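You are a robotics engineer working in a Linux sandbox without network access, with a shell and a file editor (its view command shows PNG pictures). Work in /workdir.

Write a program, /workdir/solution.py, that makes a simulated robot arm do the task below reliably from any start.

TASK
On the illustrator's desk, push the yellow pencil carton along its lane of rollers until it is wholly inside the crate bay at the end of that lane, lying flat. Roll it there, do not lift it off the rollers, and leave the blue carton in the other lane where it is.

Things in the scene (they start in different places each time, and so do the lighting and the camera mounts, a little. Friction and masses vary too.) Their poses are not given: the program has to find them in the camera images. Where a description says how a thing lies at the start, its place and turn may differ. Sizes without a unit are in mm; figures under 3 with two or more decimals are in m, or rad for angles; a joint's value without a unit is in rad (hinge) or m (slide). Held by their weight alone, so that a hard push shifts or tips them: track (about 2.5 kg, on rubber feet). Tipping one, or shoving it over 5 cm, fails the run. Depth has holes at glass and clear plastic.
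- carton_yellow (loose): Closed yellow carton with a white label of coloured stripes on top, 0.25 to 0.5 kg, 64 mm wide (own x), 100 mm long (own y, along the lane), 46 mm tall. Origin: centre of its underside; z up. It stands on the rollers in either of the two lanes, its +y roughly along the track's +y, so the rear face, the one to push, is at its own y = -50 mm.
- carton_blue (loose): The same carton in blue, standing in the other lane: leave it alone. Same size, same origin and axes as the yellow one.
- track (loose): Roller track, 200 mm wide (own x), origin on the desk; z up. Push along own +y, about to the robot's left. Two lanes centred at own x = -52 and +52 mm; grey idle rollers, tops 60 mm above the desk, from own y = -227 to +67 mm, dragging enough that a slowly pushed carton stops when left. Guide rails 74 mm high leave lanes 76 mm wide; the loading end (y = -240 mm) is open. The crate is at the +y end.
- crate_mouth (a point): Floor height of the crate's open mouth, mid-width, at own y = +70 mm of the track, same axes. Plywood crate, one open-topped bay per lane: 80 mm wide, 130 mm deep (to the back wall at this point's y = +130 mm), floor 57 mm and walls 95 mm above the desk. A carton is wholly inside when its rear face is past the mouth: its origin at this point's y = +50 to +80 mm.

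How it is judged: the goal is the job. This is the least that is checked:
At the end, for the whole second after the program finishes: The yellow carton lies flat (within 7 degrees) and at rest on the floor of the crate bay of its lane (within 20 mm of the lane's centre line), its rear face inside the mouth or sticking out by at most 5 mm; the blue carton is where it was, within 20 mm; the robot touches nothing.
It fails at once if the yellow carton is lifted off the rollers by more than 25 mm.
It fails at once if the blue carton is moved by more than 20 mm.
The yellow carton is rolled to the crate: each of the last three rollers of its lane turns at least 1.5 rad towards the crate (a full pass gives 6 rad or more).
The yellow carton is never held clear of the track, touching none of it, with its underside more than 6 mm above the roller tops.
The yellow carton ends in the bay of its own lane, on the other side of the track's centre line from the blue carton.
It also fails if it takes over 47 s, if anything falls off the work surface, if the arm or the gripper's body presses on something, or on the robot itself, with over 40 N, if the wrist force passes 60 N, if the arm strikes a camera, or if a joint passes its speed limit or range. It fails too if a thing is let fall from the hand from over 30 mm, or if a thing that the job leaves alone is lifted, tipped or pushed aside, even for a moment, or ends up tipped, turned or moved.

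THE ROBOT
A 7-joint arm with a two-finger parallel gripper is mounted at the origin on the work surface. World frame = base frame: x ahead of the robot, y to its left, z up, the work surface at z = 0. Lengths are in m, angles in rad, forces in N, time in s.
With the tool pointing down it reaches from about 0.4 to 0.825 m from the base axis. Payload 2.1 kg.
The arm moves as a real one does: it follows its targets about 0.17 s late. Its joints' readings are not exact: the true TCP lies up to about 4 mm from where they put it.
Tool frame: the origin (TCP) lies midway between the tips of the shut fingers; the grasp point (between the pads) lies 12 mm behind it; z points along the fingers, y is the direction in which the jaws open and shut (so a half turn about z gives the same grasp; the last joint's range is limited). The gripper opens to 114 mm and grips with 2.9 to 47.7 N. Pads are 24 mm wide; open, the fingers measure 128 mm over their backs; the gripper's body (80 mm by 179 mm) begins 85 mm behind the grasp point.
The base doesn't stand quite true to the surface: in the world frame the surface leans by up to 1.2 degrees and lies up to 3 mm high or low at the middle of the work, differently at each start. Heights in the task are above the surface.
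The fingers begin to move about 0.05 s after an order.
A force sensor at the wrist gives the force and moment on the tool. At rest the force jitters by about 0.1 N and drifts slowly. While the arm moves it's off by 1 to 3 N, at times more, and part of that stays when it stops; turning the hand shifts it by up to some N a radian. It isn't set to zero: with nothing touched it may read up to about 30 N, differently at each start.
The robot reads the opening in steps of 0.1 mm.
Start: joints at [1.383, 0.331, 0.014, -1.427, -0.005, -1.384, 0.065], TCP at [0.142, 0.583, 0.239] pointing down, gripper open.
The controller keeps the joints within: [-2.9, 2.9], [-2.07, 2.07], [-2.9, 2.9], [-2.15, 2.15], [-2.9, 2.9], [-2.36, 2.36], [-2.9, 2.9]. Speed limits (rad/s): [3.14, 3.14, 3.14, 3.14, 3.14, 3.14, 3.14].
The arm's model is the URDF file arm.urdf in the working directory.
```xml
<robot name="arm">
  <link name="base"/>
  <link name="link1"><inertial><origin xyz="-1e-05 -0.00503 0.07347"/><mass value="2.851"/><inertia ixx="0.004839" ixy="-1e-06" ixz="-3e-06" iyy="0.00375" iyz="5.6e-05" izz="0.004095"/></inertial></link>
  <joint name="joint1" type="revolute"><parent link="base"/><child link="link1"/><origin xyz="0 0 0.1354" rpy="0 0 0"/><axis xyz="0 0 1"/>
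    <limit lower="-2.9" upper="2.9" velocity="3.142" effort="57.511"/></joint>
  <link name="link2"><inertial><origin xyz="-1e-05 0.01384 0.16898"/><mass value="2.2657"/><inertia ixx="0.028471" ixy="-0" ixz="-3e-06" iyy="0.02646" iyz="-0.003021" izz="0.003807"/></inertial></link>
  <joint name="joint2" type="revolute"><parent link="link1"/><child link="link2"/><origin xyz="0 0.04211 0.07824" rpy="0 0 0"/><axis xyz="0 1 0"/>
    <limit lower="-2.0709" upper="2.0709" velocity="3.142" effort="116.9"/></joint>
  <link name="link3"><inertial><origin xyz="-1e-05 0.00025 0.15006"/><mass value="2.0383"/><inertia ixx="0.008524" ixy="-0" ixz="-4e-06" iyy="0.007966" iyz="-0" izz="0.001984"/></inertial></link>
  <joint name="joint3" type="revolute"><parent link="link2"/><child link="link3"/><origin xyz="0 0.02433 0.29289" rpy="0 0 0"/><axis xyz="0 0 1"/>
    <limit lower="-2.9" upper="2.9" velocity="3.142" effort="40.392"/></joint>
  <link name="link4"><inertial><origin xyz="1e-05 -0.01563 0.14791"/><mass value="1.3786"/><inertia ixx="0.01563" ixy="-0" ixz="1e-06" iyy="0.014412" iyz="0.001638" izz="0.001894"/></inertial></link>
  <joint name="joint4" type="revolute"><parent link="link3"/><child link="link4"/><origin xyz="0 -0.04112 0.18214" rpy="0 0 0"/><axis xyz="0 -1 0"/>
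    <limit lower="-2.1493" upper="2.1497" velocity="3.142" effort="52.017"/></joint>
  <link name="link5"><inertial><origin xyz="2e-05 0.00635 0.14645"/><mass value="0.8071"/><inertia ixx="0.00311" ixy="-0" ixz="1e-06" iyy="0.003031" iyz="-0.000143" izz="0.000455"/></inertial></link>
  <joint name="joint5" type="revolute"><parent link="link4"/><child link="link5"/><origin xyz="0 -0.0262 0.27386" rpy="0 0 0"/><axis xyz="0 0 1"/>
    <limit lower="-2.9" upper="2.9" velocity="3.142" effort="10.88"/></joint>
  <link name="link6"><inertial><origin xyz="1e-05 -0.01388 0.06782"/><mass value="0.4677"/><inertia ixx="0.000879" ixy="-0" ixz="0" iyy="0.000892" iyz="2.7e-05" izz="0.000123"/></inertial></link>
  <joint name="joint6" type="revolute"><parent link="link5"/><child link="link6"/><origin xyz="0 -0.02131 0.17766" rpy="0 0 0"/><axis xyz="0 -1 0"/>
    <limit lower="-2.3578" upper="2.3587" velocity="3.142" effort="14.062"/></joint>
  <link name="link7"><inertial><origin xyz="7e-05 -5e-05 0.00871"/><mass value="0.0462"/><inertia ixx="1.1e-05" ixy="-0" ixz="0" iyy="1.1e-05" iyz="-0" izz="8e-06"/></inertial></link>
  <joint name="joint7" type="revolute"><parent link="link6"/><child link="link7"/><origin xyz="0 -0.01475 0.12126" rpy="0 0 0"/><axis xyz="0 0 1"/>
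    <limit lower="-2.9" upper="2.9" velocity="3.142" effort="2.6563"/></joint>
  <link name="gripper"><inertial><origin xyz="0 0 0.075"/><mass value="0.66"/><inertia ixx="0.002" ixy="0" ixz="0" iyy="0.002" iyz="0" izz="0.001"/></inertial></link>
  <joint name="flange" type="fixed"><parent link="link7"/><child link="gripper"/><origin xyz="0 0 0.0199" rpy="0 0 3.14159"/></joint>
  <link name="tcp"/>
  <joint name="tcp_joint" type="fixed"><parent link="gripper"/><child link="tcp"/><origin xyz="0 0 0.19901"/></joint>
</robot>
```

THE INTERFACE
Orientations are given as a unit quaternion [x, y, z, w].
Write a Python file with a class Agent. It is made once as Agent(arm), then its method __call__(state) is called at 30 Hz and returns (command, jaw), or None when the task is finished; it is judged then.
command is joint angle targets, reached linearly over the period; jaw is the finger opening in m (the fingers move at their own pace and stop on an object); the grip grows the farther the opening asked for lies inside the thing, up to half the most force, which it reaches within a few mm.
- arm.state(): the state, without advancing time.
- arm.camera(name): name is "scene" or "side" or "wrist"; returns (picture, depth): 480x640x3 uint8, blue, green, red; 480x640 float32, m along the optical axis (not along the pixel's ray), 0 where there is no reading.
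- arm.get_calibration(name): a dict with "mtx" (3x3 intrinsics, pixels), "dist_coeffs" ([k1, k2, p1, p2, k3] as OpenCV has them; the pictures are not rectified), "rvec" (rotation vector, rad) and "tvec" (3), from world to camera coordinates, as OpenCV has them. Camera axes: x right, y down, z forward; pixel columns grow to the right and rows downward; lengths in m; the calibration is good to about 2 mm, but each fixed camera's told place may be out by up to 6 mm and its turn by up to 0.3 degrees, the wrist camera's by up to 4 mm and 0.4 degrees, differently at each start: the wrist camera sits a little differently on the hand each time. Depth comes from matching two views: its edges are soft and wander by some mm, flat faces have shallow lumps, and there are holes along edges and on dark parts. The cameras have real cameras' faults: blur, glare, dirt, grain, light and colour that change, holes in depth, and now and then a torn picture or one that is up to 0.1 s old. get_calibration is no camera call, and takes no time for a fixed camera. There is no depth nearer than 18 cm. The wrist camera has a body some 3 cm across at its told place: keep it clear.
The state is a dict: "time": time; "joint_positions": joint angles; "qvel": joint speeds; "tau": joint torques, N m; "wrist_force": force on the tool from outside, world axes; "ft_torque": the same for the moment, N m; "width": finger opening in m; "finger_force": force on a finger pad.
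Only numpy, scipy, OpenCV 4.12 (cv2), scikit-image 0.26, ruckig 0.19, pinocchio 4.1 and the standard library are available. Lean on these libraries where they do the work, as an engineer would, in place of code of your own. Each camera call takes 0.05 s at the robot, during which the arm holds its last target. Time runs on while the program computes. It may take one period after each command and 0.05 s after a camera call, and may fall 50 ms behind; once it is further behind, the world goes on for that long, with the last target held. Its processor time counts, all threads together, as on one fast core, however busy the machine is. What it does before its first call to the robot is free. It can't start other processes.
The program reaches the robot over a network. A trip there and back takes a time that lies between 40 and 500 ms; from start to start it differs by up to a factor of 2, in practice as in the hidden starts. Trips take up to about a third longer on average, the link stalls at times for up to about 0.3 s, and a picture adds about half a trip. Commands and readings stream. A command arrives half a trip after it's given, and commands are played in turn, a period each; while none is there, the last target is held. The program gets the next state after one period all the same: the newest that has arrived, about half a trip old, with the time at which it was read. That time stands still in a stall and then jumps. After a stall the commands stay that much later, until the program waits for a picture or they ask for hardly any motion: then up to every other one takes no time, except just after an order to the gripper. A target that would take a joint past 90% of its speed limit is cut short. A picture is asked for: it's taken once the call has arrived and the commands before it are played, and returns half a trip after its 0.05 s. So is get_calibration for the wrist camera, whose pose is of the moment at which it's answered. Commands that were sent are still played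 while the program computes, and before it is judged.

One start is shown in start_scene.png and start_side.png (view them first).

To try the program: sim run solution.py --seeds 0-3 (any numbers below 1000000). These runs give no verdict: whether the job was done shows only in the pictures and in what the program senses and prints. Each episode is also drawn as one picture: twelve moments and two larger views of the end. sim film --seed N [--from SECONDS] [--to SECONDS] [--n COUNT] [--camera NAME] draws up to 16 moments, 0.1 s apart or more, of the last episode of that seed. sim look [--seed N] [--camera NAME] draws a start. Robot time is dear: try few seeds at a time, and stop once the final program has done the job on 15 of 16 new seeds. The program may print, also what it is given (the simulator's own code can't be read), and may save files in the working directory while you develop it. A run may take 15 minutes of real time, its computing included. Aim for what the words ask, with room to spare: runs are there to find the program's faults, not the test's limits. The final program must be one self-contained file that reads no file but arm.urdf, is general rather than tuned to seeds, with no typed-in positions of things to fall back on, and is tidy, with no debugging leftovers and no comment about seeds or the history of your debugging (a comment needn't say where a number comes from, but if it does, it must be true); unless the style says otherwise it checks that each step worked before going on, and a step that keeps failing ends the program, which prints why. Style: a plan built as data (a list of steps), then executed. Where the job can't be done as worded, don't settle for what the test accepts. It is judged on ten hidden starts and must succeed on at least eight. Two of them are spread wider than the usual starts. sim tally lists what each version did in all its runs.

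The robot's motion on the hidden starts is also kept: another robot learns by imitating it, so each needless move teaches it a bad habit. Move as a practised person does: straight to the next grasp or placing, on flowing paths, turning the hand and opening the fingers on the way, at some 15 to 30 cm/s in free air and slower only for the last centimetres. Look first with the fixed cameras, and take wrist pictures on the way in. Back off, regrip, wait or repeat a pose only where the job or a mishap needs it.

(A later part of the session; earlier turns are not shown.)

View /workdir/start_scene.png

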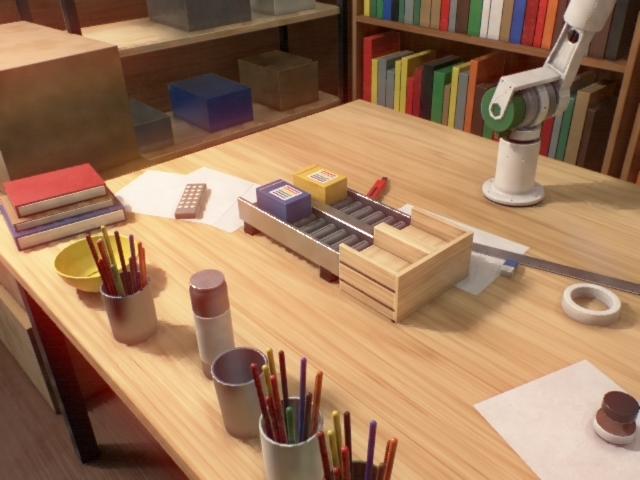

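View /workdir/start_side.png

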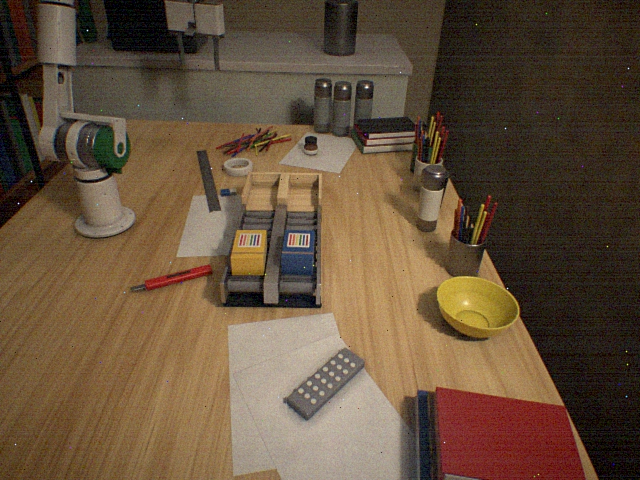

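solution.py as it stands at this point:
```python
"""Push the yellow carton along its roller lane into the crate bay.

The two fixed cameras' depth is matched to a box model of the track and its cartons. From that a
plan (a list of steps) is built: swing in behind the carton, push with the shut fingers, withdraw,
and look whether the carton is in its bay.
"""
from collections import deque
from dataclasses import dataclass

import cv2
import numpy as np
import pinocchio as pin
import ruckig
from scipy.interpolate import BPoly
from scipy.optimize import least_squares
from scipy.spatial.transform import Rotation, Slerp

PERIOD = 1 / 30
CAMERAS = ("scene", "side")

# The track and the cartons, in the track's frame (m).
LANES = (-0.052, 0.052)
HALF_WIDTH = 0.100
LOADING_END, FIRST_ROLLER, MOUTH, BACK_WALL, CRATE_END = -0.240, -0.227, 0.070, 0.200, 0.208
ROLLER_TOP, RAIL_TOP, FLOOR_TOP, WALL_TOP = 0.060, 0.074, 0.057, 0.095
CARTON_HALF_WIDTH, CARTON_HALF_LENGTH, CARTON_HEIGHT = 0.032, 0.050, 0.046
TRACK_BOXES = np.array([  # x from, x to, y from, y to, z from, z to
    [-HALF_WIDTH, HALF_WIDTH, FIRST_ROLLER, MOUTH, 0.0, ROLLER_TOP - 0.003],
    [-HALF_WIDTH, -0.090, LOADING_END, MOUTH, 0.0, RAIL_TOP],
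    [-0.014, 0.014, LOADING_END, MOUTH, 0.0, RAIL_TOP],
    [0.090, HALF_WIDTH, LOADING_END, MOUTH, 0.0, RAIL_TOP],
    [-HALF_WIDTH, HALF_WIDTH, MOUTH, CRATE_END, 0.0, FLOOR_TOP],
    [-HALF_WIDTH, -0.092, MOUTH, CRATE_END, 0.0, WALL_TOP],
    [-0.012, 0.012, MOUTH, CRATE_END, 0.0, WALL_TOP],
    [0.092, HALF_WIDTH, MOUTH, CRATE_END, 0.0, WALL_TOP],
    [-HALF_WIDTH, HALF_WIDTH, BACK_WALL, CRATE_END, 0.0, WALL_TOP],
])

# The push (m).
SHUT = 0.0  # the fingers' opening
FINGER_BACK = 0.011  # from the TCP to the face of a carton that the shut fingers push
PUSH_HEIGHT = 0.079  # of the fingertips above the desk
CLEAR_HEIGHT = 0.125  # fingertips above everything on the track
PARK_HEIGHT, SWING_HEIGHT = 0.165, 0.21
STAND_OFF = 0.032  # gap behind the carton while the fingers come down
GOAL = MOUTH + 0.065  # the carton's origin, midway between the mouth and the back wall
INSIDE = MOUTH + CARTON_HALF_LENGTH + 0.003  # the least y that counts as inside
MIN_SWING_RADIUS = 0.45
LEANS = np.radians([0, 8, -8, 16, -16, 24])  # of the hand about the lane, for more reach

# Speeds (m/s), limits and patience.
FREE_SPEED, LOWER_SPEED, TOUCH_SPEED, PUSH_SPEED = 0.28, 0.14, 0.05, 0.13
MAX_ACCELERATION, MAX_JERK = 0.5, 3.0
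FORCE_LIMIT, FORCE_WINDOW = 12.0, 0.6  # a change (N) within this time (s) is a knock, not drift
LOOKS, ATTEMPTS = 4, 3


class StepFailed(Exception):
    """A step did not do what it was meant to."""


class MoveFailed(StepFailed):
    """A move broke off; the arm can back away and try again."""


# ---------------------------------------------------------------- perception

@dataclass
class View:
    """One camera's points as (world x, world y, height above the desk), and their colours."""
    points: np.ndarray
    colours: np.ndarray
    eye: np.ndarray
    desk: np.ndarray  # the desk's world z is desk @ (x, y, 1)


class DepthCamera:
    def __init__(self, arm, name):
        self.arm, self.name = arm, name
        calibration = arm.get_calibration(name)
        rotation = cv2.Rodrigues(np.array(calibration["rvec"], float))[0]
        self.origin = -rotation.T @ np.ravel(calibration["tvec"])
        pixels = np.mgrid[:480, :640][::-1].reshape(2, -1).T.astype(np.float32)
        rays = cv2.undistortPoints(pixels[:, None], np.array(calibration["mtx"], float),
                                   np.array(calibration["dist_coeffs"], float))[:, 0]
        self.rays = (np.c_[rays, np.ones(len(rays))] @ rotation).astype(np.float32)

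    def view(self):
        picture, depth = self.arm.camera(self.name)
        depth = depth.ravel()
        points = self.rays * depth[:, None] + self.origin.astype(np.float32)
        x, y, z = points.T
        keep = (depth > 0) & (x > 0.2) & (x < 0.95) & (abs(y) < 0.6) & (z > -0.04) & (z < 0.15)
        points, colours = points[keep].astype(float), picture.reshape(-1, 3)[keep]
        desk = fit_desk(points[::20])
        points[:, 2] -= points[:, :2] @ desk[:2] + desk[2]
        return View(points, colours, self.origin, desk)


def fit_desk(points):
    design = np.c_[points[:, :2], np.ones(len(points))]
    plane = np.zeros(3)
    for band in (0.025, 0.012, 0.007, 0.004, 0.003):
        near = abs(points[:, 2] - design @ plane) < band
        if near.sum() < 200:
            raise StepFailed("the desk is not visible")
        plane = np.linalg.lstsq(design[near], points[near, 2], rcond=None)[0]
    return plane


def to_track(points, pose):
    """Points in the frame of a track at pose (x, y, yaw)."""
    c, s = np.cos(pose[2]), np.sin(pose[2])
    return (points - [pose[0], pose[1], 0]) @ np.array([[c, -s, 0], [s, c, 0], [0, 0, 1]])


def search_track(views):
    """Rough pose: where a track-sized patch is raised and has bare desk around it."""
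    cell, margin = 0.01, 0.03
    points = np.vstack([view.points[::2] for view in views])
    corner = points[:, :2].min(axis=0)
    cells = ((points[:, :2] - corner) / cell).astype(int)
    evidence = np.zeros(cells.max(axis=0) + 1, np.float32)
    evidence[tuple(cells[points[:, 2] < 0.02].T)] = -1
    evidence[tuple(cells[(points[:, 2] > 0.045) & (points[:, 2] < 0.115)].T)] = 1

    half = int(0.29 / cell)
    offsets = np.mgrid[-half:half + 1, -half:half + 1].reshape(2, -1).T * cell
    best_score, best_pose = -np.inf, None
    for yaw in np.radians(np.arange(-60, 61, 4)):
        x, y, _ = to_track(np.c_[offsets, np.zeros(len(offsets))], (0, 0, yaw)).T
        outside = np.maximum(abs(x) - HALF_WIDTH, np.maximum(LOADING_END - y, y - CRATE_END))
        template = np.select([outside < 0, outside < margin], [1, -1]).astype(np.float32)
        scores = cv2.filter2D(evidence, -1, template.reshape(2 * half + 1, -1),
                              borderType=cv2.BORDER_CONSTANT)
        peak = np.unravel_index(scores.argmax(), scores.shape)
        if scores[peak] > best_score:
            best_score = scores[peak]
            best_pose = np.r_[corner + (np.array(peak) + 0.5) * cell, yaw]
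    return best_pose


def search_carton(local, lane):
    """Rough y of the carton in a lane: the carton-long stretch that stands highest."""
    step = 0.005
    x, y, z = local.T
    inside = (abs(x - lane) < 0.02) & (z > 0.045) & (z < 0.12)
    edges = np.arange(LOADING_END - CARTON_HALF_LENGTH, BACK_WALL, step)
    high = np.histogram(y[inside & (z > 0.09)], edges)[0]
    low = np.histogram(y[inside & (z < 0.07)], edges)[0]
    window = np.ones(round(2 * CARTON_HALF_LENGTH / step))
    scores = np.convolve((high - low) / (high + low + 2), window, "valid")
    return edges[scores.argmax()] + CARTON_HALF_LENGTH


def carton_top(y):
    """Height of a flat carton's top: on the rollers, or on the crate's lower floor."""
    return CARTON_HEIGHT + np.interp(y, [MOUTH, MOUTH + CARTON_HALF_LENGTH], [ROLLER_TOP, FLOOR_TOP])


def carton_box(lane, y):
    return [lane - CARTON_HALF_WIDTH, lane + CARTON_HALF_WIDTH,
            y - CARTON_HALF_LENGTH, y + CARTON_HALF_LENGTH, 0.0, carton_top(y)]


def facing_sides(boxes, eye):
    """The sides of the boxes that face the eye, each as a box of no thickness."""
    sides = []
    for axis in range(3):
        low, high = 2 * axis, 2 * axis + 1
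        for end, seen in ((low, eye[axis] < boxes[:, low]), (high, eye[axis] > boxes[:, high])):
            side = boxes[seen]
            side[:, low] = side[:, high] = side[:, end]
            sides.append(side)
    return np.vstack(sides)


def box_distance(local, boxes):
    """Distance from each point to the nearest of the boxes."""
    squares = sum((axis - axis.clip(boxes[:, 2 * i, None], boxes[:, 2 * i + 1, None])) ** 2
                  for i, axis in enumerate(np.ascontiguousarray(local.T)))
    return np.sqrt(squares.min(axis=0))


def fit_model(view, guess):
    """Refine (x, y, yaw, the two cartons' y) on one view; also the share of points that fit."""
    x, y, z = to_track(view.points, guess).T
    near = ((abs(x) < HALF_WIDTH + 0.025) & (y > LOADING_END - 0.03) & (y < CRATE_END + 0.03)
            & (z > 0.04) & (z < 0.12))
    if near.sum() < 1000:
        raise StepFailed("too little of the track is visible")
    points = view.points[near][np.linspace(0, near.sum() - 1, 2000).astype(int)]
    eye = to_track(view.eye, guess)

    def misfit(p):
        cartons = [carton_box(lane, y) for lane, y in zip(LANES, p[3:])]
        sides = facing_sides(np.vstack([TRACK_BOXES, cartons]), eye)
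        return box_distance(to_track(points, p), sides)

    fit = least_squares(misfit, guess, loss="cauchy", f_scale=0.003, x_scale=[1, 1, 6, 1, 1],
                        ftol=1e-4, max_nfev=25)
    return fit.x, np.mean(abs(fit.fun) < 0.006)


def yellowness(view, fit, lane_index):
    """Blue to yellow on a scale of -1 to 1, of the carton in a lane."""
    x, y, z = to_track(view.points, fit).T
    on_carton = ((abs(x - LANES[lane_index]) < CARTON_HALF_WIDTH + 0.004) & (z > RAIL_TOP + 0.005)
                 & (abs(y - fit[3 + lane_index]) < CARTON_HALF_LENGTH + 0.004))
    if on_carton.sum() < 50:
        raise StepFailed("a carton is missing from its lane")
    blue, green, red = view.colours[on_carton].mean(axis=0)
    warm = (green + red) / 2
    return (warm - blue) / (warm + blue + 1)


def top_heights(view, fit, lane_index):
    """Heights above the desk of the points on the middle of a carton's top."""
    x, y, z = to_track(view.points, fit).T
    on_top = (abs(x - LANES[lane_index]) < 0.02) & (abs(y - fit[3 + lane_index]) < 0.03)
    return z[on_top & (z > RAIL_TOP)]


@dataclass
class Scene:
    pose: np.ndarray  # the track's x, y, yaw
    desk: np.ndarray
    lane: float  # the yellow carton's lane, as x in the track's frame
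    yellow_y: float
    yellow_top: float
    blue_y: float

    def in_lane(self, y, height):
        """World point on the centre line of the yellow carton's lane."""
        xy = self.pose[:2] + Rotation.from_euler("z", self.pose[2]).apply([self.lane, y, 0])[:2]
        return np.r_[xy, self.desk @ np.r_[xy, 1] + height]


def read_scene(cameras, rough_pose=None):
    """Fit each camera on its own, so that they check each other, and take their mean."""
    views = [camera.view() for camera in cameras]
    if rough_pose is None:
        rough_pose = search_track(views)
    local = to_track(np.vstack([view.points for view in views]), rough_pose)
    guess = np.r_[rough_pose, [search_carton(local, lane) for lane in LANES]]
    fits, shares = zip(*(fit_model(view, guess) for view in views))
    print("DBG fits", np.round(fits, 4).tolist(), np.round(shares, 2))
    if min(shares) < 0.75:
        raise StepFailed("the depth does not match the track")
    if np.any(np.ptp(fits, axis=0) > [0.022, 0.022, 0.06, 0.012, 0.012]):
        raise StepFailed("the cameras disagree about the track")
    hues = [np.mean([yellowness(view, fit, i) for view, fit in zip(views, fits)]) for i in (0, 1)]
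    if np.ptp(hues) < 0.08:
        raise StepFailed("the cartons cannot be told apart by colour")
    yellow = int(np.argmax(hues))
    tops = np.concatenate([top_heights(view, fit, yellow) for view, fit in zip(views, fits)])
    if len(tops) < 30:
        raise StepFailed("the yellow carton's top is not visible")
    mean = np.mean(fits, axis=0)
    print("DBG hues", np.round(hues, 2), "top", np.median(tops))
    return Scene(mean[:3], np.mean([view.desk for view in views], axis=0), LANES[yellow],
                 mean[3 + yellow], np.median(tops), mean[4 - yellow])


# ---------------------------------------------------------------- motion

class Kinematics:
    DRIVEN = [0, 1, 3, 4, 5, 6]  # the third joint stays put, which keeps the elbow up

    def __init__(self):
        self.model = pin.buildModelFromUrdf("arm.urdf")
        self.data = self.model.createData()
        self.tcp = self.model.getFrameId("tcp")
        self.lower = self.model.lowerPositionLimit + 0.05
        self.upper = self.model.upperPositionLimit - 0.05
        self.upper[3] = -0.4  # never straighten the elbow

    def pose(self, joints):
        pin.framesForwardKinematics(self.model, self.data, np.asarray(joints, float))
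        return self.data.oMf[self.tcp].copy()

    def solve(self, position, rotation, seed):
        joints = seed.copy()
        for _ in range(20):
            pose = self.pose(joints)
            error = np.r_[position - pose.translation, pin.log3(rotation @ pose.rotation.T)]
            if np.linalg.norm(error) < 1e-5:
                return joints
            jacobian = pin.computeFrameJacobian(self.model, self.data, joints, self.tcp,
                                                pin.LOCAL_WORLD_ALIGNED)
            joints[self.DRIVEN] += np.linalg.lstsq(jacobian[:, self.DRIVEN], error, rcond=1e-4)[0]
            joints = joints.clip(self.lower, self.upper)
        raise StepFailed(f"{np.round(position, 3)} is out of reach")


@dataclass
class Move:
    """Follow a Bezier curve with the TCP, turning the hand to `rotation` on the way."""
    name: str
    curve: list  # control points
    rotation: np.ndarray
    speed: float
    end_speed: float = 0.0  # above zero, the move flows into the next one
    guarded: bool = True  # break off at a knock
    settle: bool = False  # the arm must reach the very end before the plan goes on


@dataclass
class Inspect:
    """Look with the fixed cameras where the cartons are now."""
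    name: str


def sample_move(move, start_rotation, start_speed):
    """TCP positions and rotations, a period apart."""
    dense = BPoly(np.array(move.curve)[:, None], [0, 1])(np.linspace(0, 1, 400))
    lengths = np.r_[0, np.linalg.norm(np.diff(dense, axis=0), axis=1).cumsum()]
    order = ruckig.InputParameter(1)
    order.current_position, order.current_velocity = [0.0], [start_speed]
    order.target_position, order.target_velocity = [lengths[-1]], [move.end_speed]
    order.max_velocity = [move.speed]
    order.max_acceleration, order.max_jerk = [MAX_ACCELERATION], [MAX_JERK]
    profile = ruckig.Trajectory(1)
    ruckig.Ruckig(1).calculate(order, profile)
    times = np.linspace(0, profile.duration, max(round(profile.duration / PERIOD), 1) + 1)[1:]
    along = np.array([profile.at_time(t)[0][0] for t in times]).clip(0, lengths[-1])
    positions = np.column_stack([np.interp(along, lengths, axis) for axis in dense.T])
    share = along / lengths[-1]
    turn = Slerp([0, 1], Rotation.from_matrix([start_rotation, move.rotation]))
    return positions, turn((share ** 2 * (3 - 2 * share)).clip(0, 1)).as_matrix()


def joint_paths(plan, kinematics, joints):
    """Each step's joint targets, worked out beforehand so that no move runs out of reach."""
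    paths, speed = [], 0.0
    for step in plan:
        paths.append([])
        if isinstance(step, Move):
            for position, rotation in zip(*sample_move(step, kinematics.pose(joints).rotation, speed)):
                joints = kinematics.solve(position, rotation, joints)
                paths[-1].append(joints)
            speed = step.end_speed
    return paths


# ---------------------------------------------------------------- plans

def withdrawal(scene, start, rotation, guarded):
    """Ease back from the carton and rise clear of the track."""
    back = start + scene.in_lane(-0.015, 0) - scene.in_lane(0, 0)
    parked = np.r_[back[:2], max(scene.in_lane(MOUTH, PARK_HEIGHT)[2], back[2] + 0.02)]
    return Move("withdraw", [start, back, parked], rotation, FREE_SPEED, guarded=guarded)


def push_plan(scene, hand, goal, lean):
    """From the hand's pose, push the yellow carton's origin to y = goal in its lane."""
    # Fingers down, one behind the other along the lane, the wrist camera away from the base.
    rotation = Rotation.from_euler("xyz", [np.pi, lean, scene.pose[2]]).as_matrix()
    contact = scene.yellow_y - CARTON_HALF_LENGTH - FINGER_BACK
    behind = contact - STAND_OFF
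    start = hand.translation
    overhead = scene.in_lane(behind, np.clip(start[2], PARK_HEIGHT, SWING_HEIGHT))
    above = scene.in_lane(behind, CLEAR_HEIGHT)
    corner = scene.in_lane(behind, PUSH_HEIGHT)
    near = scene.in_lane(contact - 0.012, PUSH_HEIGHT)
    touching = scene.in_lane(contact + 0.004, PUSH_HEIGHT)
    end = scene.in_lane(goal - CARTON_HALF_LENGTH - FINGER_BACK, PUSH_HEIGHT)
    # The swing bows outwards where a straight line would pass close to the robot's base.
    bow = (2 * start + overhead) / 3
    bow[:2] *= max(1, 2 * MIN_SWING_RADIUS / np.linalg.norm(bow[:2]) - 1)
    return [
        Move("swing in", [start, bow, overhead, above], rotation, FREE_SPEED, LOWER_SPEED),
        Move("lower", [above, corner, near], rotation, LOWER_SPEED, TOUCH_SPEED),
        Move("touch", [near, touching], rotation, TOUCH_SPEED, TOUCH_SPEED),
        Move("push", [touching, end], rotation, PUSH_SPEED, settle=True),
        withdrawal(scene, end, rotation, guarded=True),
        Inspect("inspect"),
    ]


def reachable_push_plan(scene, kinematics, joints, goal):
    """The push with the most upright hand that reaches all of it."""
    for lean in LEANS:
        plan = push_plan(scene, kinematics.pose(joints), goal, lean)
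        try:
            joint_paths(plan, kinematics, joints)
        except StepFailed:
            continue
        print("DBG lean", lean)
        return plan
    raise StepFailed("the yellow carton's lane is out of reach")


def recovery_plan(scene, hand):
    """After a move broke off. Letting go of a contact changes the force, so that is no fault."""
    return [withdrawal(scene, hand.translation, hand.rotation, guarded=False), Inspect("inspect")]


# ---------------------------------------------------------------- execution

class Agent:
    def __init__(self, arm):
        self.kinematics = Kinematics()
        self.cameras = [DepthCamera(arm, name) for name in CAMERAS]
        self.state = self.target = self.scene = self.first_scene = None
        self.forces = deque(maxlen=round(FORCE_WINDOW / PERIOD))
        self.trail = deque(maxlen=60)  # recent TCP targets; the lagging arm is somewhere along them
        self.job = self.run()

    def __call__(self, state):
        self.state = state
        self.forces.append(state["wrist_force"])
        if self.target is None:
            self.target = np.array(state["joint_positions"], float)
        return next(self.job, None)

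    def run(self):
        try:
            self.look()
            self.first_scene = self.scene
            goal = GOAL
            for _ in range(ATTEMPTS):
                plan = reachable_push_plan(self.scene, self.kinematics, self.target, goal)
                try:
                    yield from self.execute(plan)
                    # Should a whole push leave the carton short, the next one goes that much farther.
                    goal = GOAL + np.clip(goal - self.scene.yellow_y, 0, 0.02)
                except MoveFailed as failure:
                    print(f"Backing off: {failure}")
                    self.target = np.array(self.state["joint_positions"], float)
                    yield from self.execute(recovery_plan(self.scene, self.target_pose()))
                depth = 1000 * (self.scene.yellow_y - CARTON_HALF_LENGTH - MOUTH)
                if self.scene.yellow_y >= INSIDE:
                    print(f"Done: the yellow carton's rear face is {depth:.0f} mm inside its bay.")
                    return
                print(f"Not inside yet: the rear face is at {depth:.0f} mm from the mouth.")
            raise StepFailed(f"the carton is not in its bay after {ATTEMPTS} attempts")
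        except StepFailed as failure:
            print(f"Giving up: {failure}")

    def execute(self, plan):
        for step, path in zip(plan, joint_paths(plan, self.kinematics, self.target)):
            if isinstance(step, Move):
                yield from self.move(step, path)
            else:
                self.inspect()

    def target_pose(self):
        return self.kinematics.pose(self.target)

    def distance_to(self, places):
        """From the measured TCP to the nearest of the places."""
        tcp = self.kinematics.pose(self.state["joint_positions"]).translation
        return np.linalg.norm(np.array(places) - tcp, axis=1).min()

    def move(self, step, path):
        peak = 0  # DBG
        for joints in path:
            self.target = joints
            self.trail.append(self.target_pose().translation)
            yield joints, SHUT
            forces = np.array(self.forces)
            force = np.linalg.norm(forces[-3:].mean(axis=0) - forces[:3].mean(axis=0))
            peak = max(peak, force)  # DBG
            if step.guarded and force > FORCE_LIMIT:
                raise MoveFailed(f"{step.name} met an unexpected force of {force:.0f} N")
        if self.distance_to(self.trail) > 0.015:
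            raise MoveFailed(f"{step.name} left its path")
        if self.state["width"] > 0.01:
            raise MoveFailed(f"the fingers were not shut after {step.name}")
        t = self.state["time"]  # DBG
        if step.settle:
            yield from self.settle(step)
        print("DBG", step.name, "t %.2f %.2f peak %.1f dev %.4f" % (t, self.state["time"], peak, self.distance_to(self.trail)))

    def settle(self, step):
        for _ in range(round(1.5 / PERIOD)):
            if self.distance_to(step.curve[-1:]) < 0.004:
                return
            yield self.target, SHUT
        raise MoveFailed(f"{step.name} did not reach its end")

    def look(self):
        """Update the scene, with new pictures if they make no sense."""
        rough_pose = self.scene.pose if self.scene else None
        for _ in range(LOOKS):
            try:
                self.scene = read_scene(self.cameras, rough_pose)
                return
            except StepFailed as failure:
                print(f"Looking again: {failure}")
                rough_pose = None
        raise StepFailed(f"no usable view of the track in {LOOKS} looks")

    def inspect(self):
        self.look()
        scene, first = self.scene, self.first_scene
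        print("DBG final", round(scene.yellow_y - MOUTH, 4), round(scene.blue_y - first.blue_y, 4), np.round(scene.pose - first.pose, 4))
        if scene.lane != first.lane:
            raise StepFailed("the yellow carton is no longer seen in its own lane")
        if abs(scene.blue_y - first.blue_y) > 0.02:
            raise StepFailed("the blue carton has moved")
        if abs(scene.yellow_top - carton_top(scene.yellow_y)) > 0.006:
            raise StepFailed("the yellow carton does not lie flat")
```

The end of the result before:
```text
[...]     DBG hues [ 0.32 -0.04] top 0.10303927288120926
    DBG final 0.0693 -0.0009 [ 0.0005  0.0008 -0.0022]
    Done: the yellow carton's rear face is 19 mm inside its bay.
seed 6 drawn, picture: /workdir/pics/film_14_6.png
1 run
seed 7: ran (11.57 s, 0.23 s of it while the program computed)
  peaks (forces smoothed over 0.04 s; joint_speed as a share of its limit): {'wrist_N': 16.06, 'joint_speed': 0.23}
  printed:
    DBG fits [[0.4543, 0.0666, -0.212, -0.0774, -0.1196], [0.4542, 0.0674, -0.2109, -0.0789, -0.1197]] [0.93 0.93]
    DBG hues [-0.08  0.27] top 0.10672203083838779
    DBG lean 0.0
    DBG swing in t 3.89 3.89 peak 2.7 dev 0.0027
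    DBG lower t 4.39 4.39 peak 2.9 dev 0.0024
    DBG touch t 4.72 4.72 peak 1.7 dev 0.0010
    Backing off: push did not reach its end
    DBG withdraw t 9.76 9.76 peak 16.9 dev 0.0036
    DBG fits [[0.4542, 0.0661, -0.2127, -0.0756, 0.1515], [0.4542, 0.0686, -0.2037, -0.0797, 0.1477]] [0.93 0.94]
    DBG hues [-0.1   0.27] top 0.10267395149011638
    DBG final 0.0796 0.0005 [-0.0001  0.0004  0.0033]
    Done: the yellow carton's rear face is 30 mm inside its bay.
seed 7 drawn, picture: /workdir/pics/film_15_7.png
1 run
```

```bash
cd /workdir; python - <<'E'
s=open('solution.py').read()
def rep(a,b):
    global s
    assert s.count(a)==1,a
    s=s.replace(a,b)
rep("FORCE_LIMIT, FORCE_WINDOW = 12.0, 0.6  # a change (N) within this time (s) is a knock, not drift",
"FORCE_LIMIT = 10.0  # N, change within a step\nSWING_FORCE_LIMIT = 25.0  # wider, since turning the hand shifts the sensor's zero")
rep("    guarded: bool = True  # break off at a knock\n","    force_limit: float = FORCE_LIMIT\n")
rep("def withdrawal(scene, start, rotation, guarded):","def withdrawal(scene, start, rotation, force_limit=FORCE_LIMIT):")
rep("guarded=guarded)","force_limit=force_limit)")
rep("rotation, FREE_SPEED, LOWER_SPEED),","rotation, FREE_SPEED, LOWER_SPEED,\n             force_limit=SWING_FORCE_LIMIT),")
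rep(", guarded=True)",")")
rep("guarded=False)","np.inf)")
rep("deque(maxlen=round(FORCE_WINDOW / PERIOD))","deque(maxlen=3)")
a=s.index("    def move(self, step, path):");b=s.index("    def look(self):")
s=s[:a]+'''    def move(self, step, path):
        baseline = np.mean(self.forces, axis=0)
        peak = 0  # DBG
        for joints in chain(path, self.settling(step)):
            self.target = joints
            self.trail.append(self.target_pose().translation)
            yield joints, SHUT
            force = np.linalg.norm(np.mean(self.forces, axis=0) - baseline)
            peak = max(peak, force)  # DBG
            if force > step.force_limit:
                raise MoveFailed(f"{step.name} met an unexpected force of {force:.0f} N")
        if self.distance_to(self.trail) > 0.015:
            raise MoveFailed(f"{step.name} left its path")
        if self.state["width"] > 0.01:
            raise MoveFailed(f"the fingers were not shut after {step.name}")
        print("DBG", step.name, "t %.2f peak %.1f dev %.4f" % (self.state["time"], peak, self.distance_to(self.trail)))

    def settling(self, step):
        """The last target, repeated until the arm is there, if the step asks for that."""
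        for _ in range(round(1.0 / PERIOD)):
            if not step.settle or self.distance_to(step.curve[-1:]) < 0.004:
                return
            yield self.target
        raise MoveFailed(f"{step.name} did not reach its end")

'''+s[b:]
rep("from dataclasses import dataclass\n","from dataclasses import dataclass\nfrom itertools import chain\n")
rep('''    if np.any(np.ptp(fits, axis=0) > [0.022, 0.022, 0.06, 0.012, 0.012]):
''','''    disagreement = np.ptp(fits, axis=0)
    if np.any(disagreement[:3] > [0.025, 0.025, 0.06]):
''')
rep('''    yellow = int(np.argmax(hues))
''','''    yellow = int(np.argmax(hues))
    if disagreement[3 + yellow] > 0.015:
        raise StepFailed("the cameras disagree about the yellow carton")
''')
open('solution.py','w').write(s)
E
sed 's/^            goal = GOAL$/            goal = GOAL + 0.035/' solution.py > t_wall.py
sim run t_wall.py --seeds 7 | grep -v fits; sim run solution.py --seeds 10-15 | grep -E "seed|peaks|fits|hues|lean|swing|final|Done|Giv|Look|Back|Not"
```

```text
seed 7: ran (10.22 s, 0.32 s of it while the program computed)
  peaks (forces smoothed over 0.04 s; joint_speed as a share of its limit): {'wrist_N': 15.5, 'joint_speed': 0.23}
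  printed:
    DBG hues [-0.08  0.27] top 0.10672203083838779
    DBG lean 0.0
    DBG swing in t 3.96 peak 4.7 dev 0.0027
    DBG lower t 4.46 peak 1.7 dev 0.0024
    DBG touch t 4.79 peak 0.9 dev 0.0010
    Backing off: push met an unexpected force of 12 N
    DBG withdraw t 8.39 peak 12.6 dev 0.0031
    DBG hues [-0.1   0.26] top 0.10266067075292985
    DBG final 0.0807 0.0008 [-0.0003 -0.      0.0011]
    Done: the yellow carton's rear face is 31 mm inside its bay.
seed 7 drawn, picture: /workdir/pics/film_16_7.png
1 run
seed 10: ran (10.67 s, 0.94 s of it while the program computed)
  peaks (forces smoothed over 0.04 s; joint_speed as a share of its limit): {'wrist_N': 1.34, 'joint_speed': 0.21}
    DBG fits [[0.5685, -0.0516, -0.2391, -0.1514, -0.0689], [0.5672, -0.0492, -0.2404, -0.1526, -0.0712]] [0.93 0.94]
    DBG hues [-0.07  0.3 ] top 0.10661360940089715
    DBG lean 0.0
    DBG swing in t 5.03 peak 3.5 dev 0.0029
    DBG fits [[0.568, -0.0513, -0.2379, -0.1512, 0.1413], [0.5665, -0.0489, -0.2361, -0.1527, 0.1406]] [0.94 0.96]
    DBG hues [-0.1  0.3] top 0.10386320437580716
    DBG final 0.0709 0.0 [-0.0006  0.0003  0.0028]
    Done: the yellow carton's rear face is 21 mm inside its bay.
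seed 11: ran (10.02 s, 0.85 s of it while the program computed)
  peaks (forces smoothed over 0.04 s; joint_speed as a share of its limit): {'wrist_N': 1.09, 'joint_speed': 0.22}
    DBG fits [[0.6221, 0.0439, -0.2876, -0.0721, -0.1029], [0.6235, 0.05, -0.2871, -0.074, -0.1033]] [0.93 0.93]
    DBG hues [ 0.28 -0.03] top 0.1057558387497961
    DBG lean 0.0
    DBG swing in t 4.49 peak 3.8 dev 0.0044
    DBG fits [[0.6221, 0.0438, -0.2846, 0.1339, -0.1035], [0.6234, 0.0497, -0.287, 0.1337, -0.1034]] [0.93 0.95]
    DBG hues [ 0.28 -0.03] top 0.10348262751017628
    DBG final 0.0638 -0.0004 [-0.     -0.0002  0.0016]
    Done: the yellow carton's rear face is 14 mm inside its bay.
seed 12: ran (10.27 s, 0.83 s of it while the program computed)
  peaks (forces smoothed over 0.04 s; joint_speed as a share of its limit): {'wrist_N': 1.43, 'joint_speed': 0.19}
    DBG fits [[0.6329, 0.1185, -0.2296, -0.1434, -0.0799], [0.6245, 0.1241, -0.2204, -0.1443, -0.0796]] [0.92 0.93]
    DBG hues [-0.03  0.22] top 0.10561687921234732
    DBG lean 0.0
    DBG swing in t 4.59 peak 3.3 dev 0.0022
    DBG fits [[0.6331, 0.1187, -0.2285, -0.1416, 0.1364], [0.6244, 0.1248, -0.2226, -0.1448, 0.1359]] [0.93 0.94]
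    DBG hues [-0.03  0.25] top 0.10371659743948575
    DBG final 0.0661 0.0006 [ 0.      0.0004 -0.0006]
    Done: the yellow carton's rear face is 16 mm inside its bay.
seed 13: ran (9.92 s, 0.73 s of it while the program computed)
  peaks (forces smoothed over 0.04 s; joint_speed as a share of its limit): {'wrist_N': 1.38, 'joint_speed': 0.19}
    DBG fits [[0.5913, 0.1091, -0.1981, -0.0734, -0.0677], [0.5935, 0.1076, -0.1916, -0.0721, -0.0669]] [0.93 0.92]
    DBG hues [-0.04  0.24] top 0.10712595827146287
    DBG lean 0.0
    DBG swing in t 4.45 peak 4.4 dev 0.0023
    DBG fits [[0.5914, 0.1087, -0.1971, -0.0735, 0.1343], [0.5926, 0.1075, -0.1936, -0.0704, 0.1308]] [0.94 0.94]
    DBG hues [-0.05  0.3 ] top 0.10272077229179
    DBG final 0.0626 0.0008 [-0.0004 -0.0002 -0.0005]
    Done: the yellow carton's rear face is 13 mm inside its bay.
seed 14: ran (10.37 s, 0.44 s of it while the program computed)
  peaks (forces smoothed over 0.04 s; joint_speed as a share of its limit): {'wrist_N': 0.99, 'joint_speed': 0.21}
    DBG fits [[0.6074, -0.0695, 0.0604, -0.1109, -0.1067], [0.6073, -0.0743, 0.0613, -0.11, -0.1071]] [0.93 0.94]
    DBG hues [ 0.19 -0.05] top 0.10554858833662106
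    DBG lean 0.0
    DBG swing in t 4.56 peak 1.8 dev 0.0023
    DBG fits [[0.607, -0.0691, 0.0589, 0.1336, -0.1069], [0.6071, -0.0732, 0.0613, 0.1317, -0.1089]] [0.94 0.94]
    DBG hues [ 0.24 -0.05] top 0.10283601092789961
    DBG final 0.0626 -0.001 [-0.0003  0.0007 -0.0008]
    Done: the yellow carton's rear face is 13 mm inside its bay.
seed 15: ran (10.74 s, 0.43 s of it while the program computed)
  peaks (forces smoothed over 0.04 s; joint_speed as a share of its limit): {'wrist_N': 1.1, 'joint_speed': 0.25}
    DBG fits [[0.5182, -0.0715, -0.2877, -0.1522, -0.0679], [0.5244, -0.0679, -0.2814, -0.1514, -0.0686]] [0.93 0.93]
    DBG hues [ 0.21 -0.03] top 0.10612299699224143
    DBG lean 0.0
    DBG swing in t 4.61 peak 4.0 dev 0.0025
    DBG fits [[0.5179, -0.072, -0.2919, 0.1346, -0.0677], [0.5235, -0.0681, -0.2827, 0.1332, -0.0681]] [0.95 0.94]
    DBG hues [ 0.17 -0.03] top 0.10314072900327739
    DBG final 0.0639 0.0003 [-0.0006 -0.0003 -0.0027]
    Done: the yellow carton's rear face is 14 mm inside its bay.
seed 10 drawn, picture: /workdir/pics/film_22_10.png
seed 11 drawn, picture: /workdir/pics/film_22_11.png
seed 12 drawn, picture: /workdir/pics/film_22_12.png
seed 13 drawn, picture: /workdir/pics/film_22_13.png
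seed 14 drawn, picture: /workdir/pics/film_22_14.png
seed 15 drawn, picture: /workdir/pics/film_22_15.png
```

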